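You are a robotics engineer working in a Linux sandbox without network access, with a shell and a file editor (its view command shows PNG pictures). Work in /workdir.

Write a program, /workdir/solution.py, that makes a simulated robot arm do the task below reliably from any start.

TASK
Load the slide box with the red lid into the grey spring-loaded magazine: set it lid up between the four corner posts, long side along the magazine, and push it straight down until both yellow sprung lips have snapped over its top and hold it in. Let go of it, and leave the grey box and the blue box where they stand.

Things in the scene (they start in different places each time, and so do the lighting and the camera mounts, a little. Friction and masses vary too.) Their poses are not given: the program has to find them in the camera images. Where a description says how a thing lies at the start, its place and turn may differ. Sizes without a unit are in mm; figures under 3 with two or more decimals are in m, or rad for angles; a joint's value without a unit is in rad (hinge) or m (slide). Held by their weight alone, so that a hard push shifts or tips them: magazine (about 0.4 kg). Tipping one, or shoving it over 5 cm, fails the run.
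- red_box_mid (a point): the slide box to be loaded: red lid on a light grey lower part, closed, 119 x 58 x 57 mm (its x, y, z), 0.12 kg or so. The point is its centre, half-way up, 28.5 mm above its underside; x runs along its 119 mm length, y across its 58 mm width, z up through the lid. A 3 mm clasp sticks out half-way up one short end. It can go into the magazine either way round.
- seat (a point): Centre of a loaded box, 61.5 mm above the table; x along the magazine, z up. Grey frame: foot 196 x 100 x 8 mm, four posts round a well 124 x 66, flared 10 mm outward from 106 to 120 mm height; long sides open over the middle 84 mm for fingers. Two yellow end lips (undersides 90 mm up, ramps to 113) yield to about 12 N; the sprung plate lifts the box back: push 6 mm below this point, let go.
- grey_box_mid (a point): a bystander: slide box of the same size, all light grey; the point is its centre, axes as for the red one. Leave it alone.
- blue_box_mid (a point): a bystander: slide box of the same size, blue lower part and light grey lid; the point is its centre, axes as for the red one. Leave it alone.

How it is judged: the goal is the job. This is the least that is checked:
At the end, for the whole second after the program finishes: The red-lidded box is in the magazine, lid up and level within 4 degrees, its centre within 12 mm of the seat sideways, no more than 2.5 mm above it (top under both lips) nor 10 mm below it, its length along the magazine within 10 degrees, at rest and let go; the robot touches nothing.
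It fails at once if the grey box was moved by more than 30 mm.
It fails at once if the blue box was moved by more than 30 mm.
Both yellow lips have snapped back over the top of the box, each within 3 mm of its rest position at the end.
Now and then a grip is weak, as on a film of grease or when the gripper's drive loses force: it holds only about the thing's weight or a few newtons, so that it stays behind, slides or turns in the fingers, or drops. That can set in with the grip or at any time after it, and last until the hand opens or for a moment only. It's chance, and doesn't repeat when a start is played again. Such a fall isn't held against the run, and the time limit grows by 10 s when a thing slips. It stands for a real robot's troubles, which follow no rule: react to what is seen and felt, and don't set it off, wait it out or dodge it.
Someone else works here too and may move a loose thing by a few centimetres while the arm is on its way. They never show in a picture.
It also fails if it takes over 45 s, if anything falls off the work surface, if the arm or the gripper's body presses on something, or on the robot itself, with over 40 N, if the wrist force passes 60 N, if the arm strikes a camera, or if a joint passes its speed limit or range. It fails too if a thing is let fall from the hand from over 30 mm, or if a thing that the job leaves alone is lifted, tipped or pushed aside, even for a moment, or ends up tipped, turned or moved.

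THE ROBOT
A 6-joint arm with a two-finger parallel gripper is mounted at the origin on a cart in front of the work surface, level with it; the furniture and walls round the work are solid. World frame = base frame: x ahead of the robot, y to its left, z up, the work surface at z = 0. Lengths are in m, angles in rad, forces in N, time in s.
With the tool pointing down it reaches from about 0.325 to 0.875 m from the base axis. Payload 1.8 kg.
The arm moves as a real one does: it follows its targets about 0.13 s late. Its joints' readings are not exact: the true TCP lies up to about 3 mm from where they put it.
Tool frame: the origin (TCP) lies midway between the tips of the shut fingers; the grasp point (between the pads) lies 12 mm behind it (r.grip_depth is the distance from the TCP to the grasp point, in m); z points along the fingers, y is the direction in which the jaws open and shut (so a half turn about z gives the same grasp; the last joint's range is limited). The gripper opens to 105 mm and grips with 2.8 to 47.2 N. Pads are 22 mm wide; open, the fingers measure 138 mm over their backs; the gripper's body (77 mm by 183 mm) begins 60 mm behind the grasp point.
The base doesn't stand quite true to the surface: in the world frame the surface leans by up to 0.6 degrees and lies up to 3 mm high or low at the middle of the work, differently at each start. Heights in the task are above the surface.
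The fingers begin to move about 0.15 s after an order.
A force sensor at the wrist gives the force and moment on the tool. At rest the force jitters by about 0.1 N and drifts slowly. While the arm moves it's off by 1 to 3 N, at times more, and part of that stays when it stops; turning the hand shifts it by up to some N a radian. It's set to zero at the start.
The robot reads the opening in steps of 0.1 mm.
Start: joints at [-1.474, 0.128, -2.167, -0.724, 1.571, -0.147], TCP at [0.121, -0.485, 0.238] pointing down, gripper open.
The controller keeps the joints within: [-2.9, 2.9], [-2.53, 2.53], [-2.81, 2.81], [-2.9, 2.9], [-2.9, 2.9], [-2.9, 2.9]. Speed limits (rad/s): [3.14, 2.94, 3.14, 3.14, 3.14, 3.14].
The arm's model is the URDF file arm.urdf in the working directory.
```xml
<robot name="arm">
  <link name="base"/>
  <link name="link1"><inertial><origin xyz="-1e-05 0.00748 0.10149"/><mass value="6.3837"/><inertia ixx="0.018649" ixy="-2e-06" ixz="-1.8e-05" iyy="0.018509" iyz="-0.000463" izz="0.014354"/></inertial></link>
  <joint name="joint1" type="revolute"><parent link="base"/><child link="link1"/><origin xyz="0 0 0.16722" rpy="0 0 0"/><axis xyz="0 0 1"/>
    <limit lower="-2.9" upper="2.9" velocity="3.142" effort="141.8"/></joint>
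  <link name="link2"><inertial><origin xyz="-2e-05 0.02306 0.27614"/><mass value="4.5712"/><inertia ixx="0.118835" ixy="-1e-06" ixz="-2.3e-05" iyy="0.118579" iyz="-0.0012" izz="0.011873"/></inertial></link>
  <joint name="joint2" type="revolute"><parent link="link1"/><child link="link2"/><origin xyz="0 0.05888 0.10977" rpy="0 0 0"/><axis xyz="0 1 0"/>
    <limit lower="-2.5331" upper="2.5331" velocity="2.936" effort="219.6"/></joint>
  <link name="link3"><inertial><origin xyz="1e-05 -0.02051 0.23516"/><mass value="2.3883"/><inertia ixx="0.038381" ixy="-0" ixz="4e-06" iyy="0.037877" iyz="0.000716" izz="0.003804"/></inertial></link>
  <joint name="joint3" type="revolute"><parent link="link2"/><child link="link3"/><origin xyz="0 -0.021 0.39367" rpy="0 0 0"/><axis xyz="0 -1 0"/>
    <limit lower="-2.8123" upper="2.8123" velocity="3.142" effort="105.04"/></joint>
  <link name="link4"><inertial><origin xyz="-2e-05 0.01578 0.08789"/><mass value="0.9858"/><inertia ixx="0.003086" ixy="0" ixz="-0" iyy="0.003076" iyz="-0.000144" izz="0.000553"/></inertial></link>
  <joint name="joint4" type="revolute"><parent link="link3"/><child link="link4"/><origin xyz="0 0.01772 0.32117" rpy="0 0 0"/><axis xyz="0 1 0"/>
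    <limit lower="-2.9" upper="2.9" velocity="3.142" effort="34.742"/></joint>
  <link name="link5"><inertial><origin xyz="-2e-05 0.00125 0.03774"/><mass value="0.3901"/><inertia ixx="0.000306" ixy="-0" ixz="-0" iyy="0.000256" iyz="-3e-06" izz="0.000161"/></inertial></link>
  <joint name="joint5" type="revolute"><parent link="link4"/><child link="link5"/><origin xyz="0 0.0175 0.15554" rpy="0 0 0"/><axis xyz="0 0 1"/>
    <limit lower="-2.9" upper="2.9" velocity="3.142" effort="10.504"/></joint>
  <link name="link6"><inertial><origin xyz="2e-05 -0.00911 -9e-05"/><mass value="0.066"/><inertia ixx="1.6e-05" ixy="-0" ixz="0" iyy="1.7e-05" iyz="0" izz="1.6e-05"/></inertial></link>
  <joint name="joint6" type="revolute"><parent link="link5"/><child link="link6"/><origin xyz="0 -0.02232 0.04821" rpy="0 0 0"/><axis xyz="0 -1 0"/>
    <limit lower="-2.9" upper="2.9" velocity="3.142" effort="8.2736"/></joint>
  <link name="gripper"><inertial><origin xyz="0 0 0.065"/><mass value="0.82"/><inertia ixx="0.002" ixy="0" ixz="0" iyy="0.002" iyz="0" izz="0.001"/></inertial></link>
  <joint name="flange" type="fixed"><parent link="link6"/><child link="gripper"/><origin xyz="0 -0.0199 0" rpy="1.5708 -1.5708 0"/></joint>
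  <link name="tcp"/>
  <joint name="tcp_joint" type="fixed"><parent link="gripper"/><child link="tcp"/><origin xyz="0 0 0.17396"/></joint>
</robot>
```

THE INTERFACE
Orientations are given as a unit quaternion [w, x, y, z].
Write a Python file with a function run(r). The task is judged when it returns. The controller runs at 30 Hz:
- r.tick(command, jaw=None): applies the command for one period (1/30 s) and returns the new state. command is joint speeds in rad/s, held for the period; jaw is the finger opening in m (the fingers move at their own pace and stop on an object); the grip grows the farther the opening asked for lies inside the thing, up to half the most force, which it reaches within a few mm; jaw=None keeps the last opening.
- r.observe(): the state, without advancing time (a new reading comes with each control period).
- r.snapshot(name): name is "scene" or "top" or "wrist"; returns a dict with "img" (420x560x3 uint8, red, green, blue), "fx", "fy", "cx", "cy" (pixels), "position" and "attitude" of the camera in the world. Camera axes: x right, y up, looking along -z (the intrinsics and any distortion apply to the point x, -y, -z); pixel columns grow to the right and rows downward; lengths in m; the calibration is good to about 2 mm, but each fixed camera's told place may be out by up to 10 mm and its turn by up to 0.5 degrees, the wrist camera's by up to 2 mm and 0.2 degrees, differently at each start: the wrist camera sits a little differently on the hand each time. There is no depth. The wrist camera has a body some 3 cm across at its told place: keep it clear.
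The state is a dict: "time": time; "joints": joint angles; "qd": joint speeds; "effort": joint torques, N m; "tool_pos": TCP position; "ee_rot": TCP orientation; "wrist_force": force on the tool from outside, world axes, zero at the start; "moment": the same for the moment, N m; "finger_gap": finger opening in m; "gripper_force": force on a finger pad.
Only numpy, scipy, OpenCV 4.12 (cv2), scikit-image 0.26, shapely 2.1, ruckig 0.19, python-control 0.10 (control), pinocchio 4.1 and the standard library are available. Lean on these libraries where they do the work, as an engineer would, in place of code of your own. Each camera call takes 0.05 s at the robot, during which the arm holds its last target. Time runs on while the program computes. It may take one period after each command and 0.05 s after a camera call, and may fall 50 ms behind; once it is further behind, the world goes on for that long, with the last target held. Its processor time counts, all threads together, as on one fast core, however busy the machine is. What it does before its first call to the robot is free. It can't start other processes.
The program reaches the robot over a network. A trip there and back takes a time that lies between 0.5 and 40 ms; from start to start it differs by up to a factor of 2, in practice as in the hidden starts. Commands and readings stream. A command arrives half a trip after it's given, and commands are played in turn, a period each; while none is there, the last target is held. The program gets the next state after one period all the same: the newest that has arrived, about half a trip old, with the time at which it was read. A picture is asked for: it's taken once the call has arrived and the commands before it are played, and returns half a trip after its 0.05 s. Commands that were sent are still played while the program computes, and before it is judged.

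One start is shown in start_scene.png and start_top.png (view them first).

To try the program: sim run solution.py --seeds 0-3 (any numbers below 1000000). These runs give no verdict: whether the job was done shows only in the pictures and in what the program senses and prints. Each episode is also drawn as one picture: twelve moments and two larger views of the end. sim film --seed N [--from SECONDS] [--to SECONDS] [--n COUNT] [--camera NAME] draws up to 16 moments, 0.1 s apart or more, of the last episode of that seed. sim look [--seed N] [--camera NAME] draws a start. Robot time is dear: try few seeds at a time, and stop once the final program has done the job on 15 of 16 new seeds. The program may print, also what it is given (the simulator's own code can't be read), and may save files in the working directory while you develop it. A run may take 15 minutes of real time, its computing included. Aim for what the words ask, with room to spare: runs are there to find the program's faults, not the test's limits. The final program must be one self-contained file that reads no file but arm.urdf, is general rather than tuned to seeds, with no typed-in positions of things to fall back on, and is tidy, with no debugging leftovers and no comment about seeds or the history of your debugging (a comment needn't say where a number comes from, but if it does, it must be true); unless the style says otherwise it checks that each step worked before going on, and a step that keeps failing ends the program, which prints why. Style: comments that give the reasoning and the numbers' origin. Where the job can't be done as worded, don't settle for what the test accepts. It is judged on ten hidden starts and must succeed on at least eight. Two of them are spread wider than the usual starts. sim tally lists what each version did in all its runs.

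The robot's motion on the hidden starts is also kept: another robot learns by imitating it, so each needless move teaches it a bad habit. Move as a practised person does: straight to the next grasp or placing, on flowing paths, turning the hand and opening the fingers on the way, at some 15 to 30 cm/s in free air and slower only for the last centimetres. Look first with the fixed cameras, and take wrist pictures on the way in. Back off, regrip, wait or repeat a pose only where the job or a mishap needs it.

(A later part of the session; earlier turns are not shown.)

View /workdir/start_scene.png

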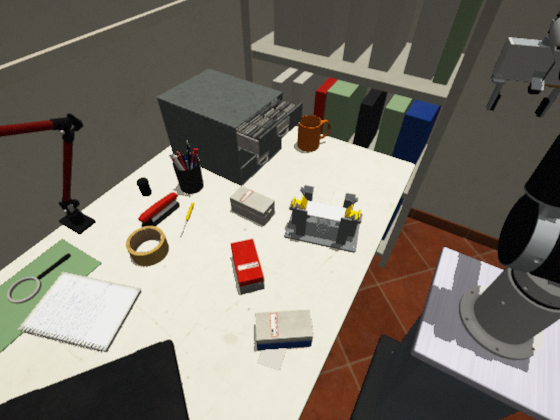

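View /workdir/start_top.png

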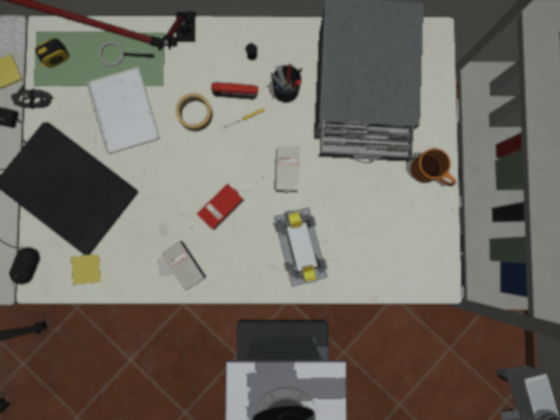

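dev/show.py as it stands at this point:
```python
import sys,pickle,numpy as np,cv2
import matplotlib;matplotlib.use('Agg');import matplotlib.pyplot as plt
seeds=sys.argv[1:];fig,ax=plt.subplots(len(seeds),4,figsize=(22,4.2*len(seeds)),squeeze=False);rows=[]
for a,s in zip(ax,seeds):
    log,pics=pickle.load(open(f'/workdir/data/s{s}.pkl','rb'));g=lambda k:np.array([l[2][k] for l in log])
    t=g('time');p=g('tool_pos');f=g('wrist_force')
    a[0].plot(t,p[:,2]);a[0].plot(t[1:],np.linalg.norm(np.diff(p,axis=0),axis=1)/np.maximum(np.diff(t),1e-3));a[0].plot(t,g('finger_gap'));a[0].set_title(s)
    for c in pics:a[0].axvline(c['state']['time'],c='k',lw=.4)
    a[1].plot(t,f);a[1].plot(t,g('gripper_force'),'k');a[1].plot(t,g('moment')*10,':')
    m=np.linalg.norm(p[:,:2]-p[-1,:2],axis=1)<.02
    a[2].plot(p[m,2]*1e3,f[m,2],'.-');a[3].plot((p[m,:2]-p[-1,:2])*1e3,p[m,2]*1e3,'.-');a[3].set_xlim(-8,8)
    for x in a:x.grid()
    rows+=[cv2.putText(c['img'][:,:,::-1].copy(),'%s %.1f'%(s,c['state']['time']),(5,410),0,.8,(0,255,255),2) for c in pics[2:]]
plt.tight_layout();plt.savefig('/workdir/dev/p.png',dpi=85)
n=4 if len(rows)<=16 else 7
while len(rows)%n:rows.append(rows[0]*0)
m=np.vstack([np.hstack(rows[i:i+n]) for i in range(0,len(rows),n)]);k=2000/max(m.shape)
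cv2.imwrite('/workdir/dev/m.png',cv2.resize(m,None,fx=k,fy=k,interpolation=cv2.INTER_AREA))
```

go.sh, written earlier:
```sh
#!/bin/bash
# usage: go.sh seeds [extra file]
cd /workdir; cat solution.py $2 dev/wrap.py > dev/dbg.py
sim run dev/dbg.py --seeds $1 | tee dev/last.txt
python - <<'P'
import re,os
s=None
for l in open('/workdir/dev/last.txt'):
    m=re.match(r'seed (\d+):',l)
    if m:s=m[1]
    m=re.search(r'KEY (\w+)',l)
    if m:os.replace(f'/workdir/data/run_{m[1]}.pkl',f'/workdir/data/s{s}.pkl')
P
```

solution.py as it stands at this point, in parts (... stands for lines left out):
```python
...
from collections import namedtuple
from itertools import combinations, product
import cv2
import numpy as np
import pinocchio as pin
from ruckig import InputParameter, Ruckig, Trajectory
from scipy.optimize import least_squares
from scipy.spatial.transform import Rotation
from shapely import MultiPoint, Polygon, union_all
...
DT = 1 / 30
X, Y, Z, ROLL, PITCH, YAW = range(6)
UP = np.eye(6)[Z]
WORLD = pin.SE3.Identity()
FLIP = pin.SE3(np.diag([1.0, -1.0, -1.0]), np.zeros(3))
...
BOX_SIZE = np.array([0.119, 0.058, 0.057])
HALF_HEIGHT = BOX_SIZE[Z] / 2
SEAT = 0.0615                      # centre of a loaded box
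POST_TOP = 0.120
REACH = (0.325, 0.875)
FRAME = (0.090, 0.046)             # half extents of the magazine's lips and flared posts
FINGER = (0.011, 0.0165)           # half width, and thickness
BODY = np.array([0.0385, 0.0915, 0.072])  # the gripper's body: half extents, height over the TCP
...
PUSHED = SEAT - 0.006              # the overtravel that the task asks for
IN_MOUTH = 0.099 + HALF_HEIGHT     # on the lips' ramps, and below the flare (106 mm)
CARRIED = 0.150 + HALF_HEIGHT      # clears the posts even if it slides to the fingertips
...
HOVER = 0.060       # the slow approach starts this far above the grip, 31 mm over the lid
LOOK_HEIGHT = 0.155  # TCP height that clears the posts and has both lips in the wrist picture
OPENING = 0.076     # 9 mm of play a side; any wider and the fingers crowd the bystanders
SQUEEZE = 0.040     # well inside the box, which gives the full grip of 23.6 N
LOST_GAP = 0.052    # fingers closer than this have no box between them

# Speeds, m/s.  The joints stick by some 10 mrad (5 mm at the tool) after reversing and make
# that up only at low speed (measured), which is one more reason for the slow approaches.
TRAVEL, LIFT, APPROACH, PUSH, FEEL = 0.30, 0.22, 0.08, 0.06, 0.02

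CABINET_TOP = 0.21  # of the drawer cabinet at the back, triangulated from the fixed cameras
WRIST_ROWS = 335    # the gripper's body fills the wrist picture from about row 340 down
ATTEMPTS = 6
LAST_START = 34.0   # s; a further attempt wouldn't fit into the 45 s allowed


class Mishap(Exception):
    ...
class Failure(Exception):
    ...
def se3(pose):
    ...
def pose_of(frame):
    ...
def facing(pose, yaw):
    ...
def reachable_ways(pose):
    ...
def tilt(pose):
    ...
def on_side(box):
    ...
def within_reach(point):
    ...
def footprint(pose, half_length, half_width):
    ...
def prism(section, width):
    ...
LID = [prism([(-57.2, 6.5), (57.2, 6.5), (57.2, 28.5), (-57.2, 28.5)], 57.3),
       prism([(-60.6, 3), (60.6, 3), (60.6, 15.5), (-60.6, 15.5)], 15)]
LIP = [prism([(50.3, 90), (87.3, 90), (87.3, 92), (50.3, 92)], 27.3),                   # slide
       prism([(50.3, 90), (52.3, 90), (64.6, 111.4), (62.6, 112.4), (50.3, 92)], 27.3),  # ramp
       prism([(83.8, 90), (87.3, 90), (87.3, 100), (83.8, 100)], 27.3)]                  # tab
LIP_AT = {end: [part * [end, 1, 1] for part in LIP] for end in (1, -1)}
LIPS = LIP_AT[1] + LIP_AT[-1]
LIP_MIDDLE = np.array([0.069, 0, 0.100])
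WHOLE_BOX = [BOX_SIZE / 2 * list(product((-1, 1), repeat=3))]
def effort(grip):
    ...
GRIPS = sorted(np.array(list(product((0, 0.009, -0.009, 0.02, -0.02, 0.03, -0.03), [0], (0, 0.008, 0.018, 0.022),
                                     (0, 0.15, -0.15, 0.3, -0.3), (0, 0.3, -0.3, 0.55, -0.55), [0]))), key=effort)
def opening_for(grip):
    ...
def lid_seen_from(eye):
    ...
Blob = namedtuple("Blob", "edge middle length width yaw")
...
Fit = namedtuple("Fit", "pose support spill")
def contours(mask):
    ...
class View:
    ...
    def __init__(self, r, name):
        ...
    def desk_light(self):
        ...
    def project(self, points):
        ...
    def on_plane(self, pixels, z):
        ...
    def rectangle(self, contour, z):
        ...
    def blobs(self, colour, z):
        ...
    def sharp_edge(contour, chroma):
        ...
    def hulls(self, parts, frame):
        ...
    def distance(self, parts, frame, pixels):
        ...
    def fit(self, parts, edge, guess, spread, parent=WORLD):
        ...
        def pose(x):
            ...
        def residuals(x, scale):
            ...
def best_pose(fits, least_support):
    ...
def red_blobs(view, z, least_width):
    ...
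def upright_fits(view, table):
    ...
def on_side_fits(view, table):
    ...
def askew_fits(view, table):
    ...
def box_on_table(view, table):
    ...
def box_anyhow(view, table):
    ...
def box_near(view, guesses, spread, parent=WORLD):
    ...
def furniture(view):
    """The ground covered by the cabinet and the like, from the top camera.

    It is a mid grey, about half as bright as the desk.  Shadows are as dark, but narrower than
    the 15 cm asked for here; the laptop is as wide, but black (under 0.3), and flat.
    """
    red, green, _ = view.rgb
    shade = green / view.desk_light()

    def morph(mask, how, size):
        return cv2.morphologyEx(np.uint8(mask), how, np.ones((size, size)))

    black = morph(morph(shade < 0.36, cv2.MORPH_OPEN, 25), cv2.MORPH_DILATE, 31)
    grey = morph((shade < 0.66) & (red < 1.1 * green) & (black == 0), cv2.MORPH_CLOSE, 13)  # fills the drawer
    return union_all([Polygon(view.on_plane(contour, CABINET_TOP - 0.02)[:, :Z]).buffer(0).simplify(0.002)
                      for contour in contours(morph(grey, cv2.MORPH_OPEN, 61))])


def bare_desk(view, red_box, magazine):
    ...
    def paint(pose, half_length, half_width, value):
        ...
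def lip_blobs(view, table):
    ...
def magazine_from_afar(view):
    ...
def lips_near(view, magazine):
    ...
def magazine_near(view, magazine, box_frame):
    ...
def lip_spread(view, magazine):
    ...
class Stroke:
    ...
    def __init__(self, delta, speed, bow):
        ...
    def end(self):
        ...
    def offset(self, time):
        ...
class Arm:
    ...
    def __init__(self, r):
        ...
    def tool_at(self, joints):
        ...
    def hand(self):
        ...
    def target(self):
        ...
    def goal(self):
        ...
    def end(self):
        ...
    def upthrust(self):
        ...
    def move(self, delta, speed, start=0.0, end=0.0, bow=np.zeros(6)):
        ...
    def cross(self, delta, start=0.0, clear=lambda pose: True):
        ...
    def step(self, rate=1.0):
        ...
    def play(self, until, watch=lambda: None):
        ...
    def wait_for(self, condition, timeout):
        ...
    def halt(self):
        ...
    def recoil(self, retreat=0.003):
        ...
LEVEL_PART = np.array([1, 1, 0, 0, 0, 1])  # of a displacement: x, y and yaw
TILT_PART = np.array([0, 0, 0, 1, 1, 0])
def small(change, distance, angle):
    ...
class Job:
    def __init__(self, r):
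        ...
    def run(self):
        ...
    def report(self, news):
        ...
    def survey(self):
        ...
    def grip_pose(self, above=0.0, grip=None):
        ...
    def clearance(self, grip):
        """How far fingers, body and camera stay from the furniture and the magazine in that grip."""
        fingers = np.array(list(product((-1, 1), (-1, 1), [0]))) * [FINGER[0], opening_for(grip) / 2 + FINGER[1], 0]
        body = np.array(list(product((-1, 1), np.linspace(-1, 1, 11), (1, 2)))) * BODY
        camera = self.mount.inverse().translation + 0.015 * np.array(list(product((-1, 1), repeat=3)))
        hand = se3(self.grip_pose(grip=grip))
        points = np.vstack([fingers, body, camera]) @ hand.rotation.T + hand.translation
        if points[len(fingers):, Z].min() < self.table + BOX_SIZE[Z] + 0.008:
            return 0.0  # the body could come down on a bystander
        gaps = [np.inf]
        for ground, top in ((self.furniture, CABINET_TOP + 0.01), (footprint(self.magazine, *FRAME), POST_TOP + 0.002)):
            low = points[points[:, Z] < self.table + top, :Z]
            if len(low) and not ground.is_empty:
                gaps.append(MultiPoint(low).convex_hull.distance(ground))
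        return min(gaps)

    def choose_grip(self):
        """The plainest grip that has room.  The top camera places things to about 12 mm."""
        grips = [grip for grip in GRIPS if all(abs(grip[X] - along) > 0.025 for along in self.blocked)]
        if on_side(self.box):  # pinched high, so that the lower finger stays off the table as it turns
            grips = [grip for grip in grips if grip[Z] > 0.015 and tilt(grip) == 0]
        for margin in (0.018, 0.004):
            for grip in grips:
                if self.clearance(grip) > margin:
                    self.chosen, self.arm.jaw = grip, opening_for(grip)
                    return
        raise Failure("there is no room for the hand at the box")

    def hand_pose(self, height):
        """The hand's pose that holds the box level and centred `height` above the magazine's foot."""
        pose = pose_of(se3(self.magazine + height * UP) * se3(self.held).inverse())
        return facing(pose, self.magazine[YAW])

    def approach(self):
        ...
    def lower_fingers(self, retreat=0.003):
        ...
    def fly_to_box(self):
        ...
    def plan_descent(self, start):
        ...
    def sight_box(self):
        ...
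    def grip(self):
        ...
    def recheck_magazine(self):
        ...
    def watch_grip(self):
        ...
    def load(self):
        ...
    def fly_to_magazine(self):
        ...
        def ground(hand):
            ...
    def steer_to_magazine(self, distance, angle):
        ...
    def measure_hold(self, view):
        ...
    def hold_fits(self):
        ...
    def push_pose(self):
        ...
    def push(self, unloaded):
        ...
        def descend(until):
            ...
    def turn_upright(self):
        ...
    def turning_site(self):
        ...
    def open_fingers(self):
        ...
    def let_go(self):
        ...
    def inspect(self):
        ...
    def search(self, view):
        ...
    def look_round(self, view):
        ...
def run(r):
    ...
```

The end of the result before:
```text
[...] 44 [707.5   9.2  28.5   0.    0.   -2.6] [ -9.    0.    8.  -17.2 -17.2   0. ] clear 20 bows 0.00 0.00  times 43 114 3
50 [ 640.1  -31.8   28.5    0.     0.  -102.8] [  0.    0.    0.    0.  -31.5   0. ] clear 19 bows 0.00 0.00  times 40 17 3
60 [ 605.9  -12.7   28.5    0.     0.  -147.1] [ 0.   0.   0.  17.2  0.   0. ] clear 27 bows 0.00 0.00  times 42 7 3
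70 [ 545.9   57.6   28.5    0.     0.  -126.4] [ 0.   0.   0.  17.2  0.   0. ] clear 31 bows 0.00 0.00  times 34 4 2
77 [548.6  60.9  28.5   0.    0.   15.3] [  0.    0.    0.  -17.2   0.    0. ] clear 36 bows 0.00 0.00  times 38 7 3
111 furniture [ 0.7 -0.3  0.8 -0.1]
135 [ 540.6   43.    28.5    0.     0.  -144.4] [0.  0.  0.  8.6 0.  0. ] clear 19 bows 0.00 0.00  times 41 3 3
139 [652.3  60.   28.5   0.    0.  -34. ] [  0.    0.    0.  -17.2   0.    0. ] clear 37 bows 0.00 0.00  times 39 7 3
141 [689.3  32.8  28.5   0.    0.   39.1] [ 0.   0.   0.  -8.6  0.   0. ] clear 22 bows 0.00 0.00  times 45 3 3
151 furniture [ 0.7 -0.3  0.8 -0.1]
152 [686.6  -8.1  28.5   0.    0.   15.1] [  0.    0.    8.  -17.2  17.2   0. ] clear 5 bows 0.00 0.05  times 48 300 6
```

```bash
cd /workdir; python - <<'E'
s=open('solution.py').read()
def rep(a,b):
    global s
    assert s.count(a)==1,a
    s=s.replace(a,b)
def between(a,b,new):
    global s
    i=s.index(a);j=s.index(b,i);s=s[:i]+new+s[j:]
rep("CABINET_TOP = 0.21  #","CABINET_TOP = 0.215  #")
rep("CABINET_TOP - 0.02","CABINET_TOP")
rep("CABINET_TOP + 0.01","CABINET_TOP + 0.005")
between("        for margin in (0.018, 0.004):","    def hand_pose(",'''        best, room = None, 0.003
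        for grip in grips:
            clearance = self.clearance(grip)
            if clearance > room:
                best, room = grip, clearance
            if room > 0.016:  # the top camera places things to about 12 mm
                break
        if best is None:
            raise Failure("there is no room for the hand at the box")
        self.chosen, self.arm.jaw = best, opening_for(best)

''')
rep('"""The plainest grip that has room.  The top camera places things to about 12 mm."""','"""The plainest grip with room to spare or, failing that, the one with the most room."""')
open('solution.py','w').write(s)
E
cat >> dev/wrap.py <<'E'
_cg=Job.choose_grip
def _c(s):
    _cg(s)
    if s.chosen.any():print('  grip',s.chosen*_S,round(s.clearance(s.chosen)*1e3))
Job.choose_grip=_c
E
for s in 44 50 152 70 36; do dev/go.sh $s | grep -v -e KEY -e drawn -e '^1 run' -e printed; done; python dev/show.py 44 50 152 70
```

View /workdir/dev/p.png

View /workdir/dev/m.png

```text
seed 44: ran (13.72 s, 0.18 s of it while the program computed)
  peaks (forces smoothed over 0.04 s; joint_speed as a share of its limit): {'wrist_N': 2.69, 'joint_speed': 0.33}
      0.00 box_on_table [709.3  10.1  28.5   0.    0.  178.5] 0.89/0.00
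      0.00 magazine_from_afar [ 435.1 -118.     0.     0.     0.  -153.1] 0.75/0.00
      grip [  0.    0.   22.  -17.2 -31.5   0. ] 16
      3.31 box_on_table [699.8  10.   19.6   0.    0.  178.7] 0.61/0.00
      3.77 box_on_table [699.3   9.   21.5   0.    0.  178.7] 0.61/0.00
      4.78 magazine_from_afar [ 434.9 -118.     0.     0.     0.  -153. ] 0.69/0.00
      6.81 box_near [ -5.    1.3 -16.6   0.   29.8  10.2] 0.43/0.00 0.43/0.00 0.43/0.00 0.43/0.00
      6.91 magazine_near None 
      7.38 box_near [ -4.9   1.2 -16.6   0.   30.5  10.2] 0.44/0.00 0.44/0.00 0.43/0.00 0.43/0.00
      7.47 magazine_near None 
      8.24 box_near [ -4.8   1.2 -16.6   0.   30.1  10.2] 0.44/0.00 0.44/0.00 0.44/0.00 0.44/0.00
      8.34 magazine_near None 
      9.34 box_near [ -4.8   1.2 -16.8   0.   30.1  10.2] 0.44/0.00 0.44/0.00 0.44/0.00 0.43/0.00
      9.44 magazine_near [ 426.9 -114.8   -5.1    0.     0.    27. ] 0.21/0.00
      10.47 box_near [ -4.8   1.3 -16.6   0.   29.8  10.2] 0.44/0.00 0.44/0.00 0.44/0.00 0.44/0.00
      10.57 magazine_near None 
      11.34 box_near [ -4.8   1.3 -16.6   0.   29.6  10.2] 0.44/0.00 0.44/0.00 0.44/0.00 0.44/0.00
      11.44 magazine_near None 
    12.4 s: stopped: the way leads out of the joints' range
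seed 50: ran (12.89 s)
  peaks (forces smoothed over 0.04 s; joint_speed as a share of its limit): {'wrist_N': 18.76, 'joint_speed': 0.33}
      0.00 box_on_table [624.5 -38.3  28.5   0.    0.   78. ] 0.88/0.00
      0.00 magazine_from_afar [ 462.1 -125.8    0.     0.     0.  -152.9] 0.79/0.00
      grip [  0.    0.    0.    0.  -31.5   0. ] 16
      2.78 box_on_table [632.9 -28.8  21.7   0.    0.   78.3] 0.54/0.00
      3.28 box_on_table [633.5 -29.8  23.    0.    0.   78.2] 0.61/0.00
      4.25 magazine_from_afar [ 461.8 -125.8    0.     0.     0.  -153. ] 0.79/0.00
      5.95 box_near [ 1.5 -0.9  1.3  0.  32.7 -0. ] 0.60/0.00
      6.05 magazine_near [ 462.5 -119.4   -8.1    0.     0.  -152.8] 0.38/0.00
      6.52 box_near [ 1.2 -0.9  1.5  0.  32.9 -0. ] 0.60/0.00
      6.62 magazine_near None 
      7.38 box_near [ 1.2 -0.9  1.6  0.  33.  -0. ] 0.59/0.00
      7.48 magazine_near None 
      8.48 box_near [ 1.3 -0.9  1.5  0.  33.1 -0. ] 0.60/0.00
      8.58 magazine_near None 
      9.35 box_near [ 1.3 -0.9  1.6  0.  33.  -0. ] 0.60/0.00
      9.45 magazine_near None 
      10.45 box_near [ 1.2 -0.9  1.5  0.  33.2 -0. ] 0.60/0.00
      10.55 magazine_near None 
      11.32 box_near [ 1.2 -0.9  1.5  0.  33.  -0. ] 0.60/0.00
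      11.41 magazine_near None 
    11.6 s: stopped: can't get the box between the posts
seed 152: ran (28.42 s, 0.32 s of it while the program computed)
  peaks (forces smoothed over 0.04 s; joint_speed as a share of its limit): {'wrist_N': 1.74, 'joint_speed': 0.46}; upsets: ['red_box was moved 19 mm at 2.7 s']
      0.00 box_on_table [664.   -5.8  28.5   0.    0.   15.5] 0.83/0.00
      0.00 magazine_from_afar [ 450.  -238.5    0.     0.     0.  -177.7] 0.82/0.00
      grip [ 30.    0.   22.  -17.2  31.5   0. ] 12
      3.20 box_on_table [672.4  10.5  25.2   0.    0.   16. ] 0.97/0.00
      grip [  0.    0.    8.  -17.2  17.2   0. ] 16
      3.98 box_on_table [673.    9.7  25.3   0.    0.   16.2] 0.97/0.00
      4.97 magazine_from_afar [ 450.  -238.5    0.     0.     0.  -177.7] 0.82/0.00
    5.2 s: the fingers didn't close on the box's width
      6.84 box_anyhow [672.4  11.2  25.5   0.    0.   16.5] 0.97/0.00
      grip [  0.    0.    8.  -17.2  17.2   0. ] 17
      8.16 box_on_table [672.2  11.2  25.3   0.    0.   16.7] 0.97/0.00
      9.16 magazine_from_afar [ 450.1 -238.5    0.     0.     0.  -177.7] 0.81/0.00
    9.4 s: the fingers didn't close on the box's width
      11.03 box_anyhow [671.7  12.5  25.2   0.    0.   16.9] 0.97/0.00
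      grip [ 20.    0.    0.  -17.2   0.    0. ] 18
      12.28 box_on_table [671.4  11.8  24.7   0.    0.   17.1] 0.72/0.00
      13.28 magazine_from_afar [ 450.2 -238.5    0.     0.     0.  -177.7] 0.82/0.00
    13.5 s: the fingers didn't close on the box's width
      15.07 box_anyhow [670.8  14.   24.9   0.    0.   17.5] 0.97/0.00
      grip [  9.    0.    0.  -17.2   0.    0. ] 16
      16.24 box_on_table [670.7  13.6  24.7   0.    0.   17.6] 0.76/0.00
      17.25 magazine_from_afar [ 450.1 -238.5    0.     0.     0.  -177.7] 0.82/0.00
    17.4 s: the fingers didn't close on the box's width
      19.05 box_anyhow [670.3  16.1  25.1   0.    0.   17.8] 0.97/0.00
      grip [  9.    0.    0.  -17.2   0.    0. ] 18
      20.22 box_on_table [670.   15.6  24.7   0.    0.   17.9] 0.77/0.00
      21.22 magazine_from_afar [ 450.2 -238.5    0.     0.     0.  -177.7] 0.82/0.00
    21.4 s: the fingers didn't close on the box's width
      23.02 box_anyhow [669.6  18.   25.    0.    0.   18.1] 0.97/0.00
      grip [  0.    0.    0.  -17.2   0.    0. ] 18
      24.19 box_on_table [669.6  17.7  24.7   0.    0.   18.2] 0.82/0.00
      25.19 magazine_from_afar [ 450.2 -238.5    0.     0.     0.  -177.7] 0.82/0.00
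    25.4 s: the fingers didn't close on the box's width
      26.99 box_anyhow [669.4  20.2  25.3   0.    0.   18. ] 0.97/0.00
    27.0 s: stopped: the box isn't loaded after 6 attempts
seed 70: ran (11.54 s)
  peaks (forces smoothed over 0.04 s; joint_speed as a share of its limit): {'wrist_N': 12.1, 'joint_speed': 0.39}; upsets: ['red_box was moved 34 mm at 2.7 s']
      0.00 box_on_table [537.1  69.3  28.5   0.    0.   54. ] 0.71/0.00
      0.00 magazine_from_afar [ 533.2  -87.7    0.     0.     0.  -153.7] 0.68/0.00
      grip [ 0.   0.   0.  17.2  0.   0. ] 32
      2.86 box_on_table [501.5  63.4  25.2   0.    0.   54.3] 0.93/0.00
      grip [-9.   0.   0.   8.6  0.   0. ] 19
      3.52 box_on_table [502.1  63.2  25.1   0.    0.   54.2] 0.93/0.00
      4.50 magazine_from_afar [ 532.9  -87.9    0.     0.     0.  -153.8] 0.67/0.00
      6.03 box_near [ 8.8  2.8  0.9  0.   0.8 -0. ] 0.62/0.00
      6.03 box_near [ 9.1  2.8  0.6  0.   0.  -0. ] 0.62/0.00
      6.13 magazine_near [ 532.4  -95.9   -4.4    0.     0.  -153.2] 0.67/0.00
      6.60 box_near [ 8.7  2.8  1.   0.   1.1 -0. ] 0.61/0.00
      6.60 box_near [ 9.2  2.8  0.6  0.   0.  -0. ] 0.62/0.00
      6.70 magazine_near [ 531.9  -96.6   -3.6    0.     0.  -153.4] 0.34/0.00
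      10.17 box_near [ 531.   -93.8   57.6   -0.6   -0.2 -153.6] 0.81/0.00
      10.17 lip_spread 0.2 0.58/0.00 0.94/0.00
    10.2 s: the box is loaded: level at the seat, both lips over it
seed 36: ran (13.22 s)
  peaks (forces smoothed over 0.04 s; joint_speed as a share of its limit): {'wrist_N': 2.14, 'joint_speed': 0.3}
      0.00 box_on_table [631.7 -10.5  28.5   0.    0.  177.1] 0.88/0.00
      0.00 magazine_from_afar [ 494.  -208.9    0.     0.     0.   174.7] 0.82/0.00
      grip [ -9.    0.    0.    0.  -17.2   0. ] 22
      2.85 box_on_table [635.7  -6.2  26.1   0.    0.  177. ] 0.99/0.00
      3.32 box_on_table [635.8  -6.7  26.9   0.    0.  177.1] 0.79/0.00
      4.32 magazine_from_afar [ 494.  -208.9    0.     0.     0.   174.7] 0.82/0.00
      6.18 box_near [ 8.2 -1.1 -1.5  0.  18.3 -0. ] 0.66/0.00
      6.28 magazine_near [ 500.1 -204.2   -0.4    0.     0.    -4.5] 0.43/0.00
      6.75 box_near [ 8.2 -1.  -1.5  0.  18.6 -0. ] 0.66/0.00
      6.85 magazine_near None 
      7.62 box_near [ 8.3 -1.  -1.5  0.  18.5 -0. ] 0.66/0.00
      7.72 magazine_near [ 499.9 -203.3    0.1    0.     0.    -4.8] 0.19/0.00
      8.72 box_near [ 4.9 -1.  -5.8  0.  23.3 -0. ] 0.65/0.00
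      8.82 magazine_near None 
      9.68 box_near [ 4.9 -1.  -5.9  0.  23.3 -0. ] 0.65/0.00
      9.78 magazine_near None 
      10.54 box_near [ 5.  -1.  -5.8  0.  23.3 -0. ] 0.65/0.00
      10.64 magazine_near [ 500.5 -202.8   -0.6    0.     0.    -5.3] 0.15/0.00
      11.64 box_near [ 4.9 -1.  -5.8  0.  23.4 -0. ] 0.65/0.00
      11.73 magazine_near None 
    11.9 s: stopped: can't get the box between the posts
```

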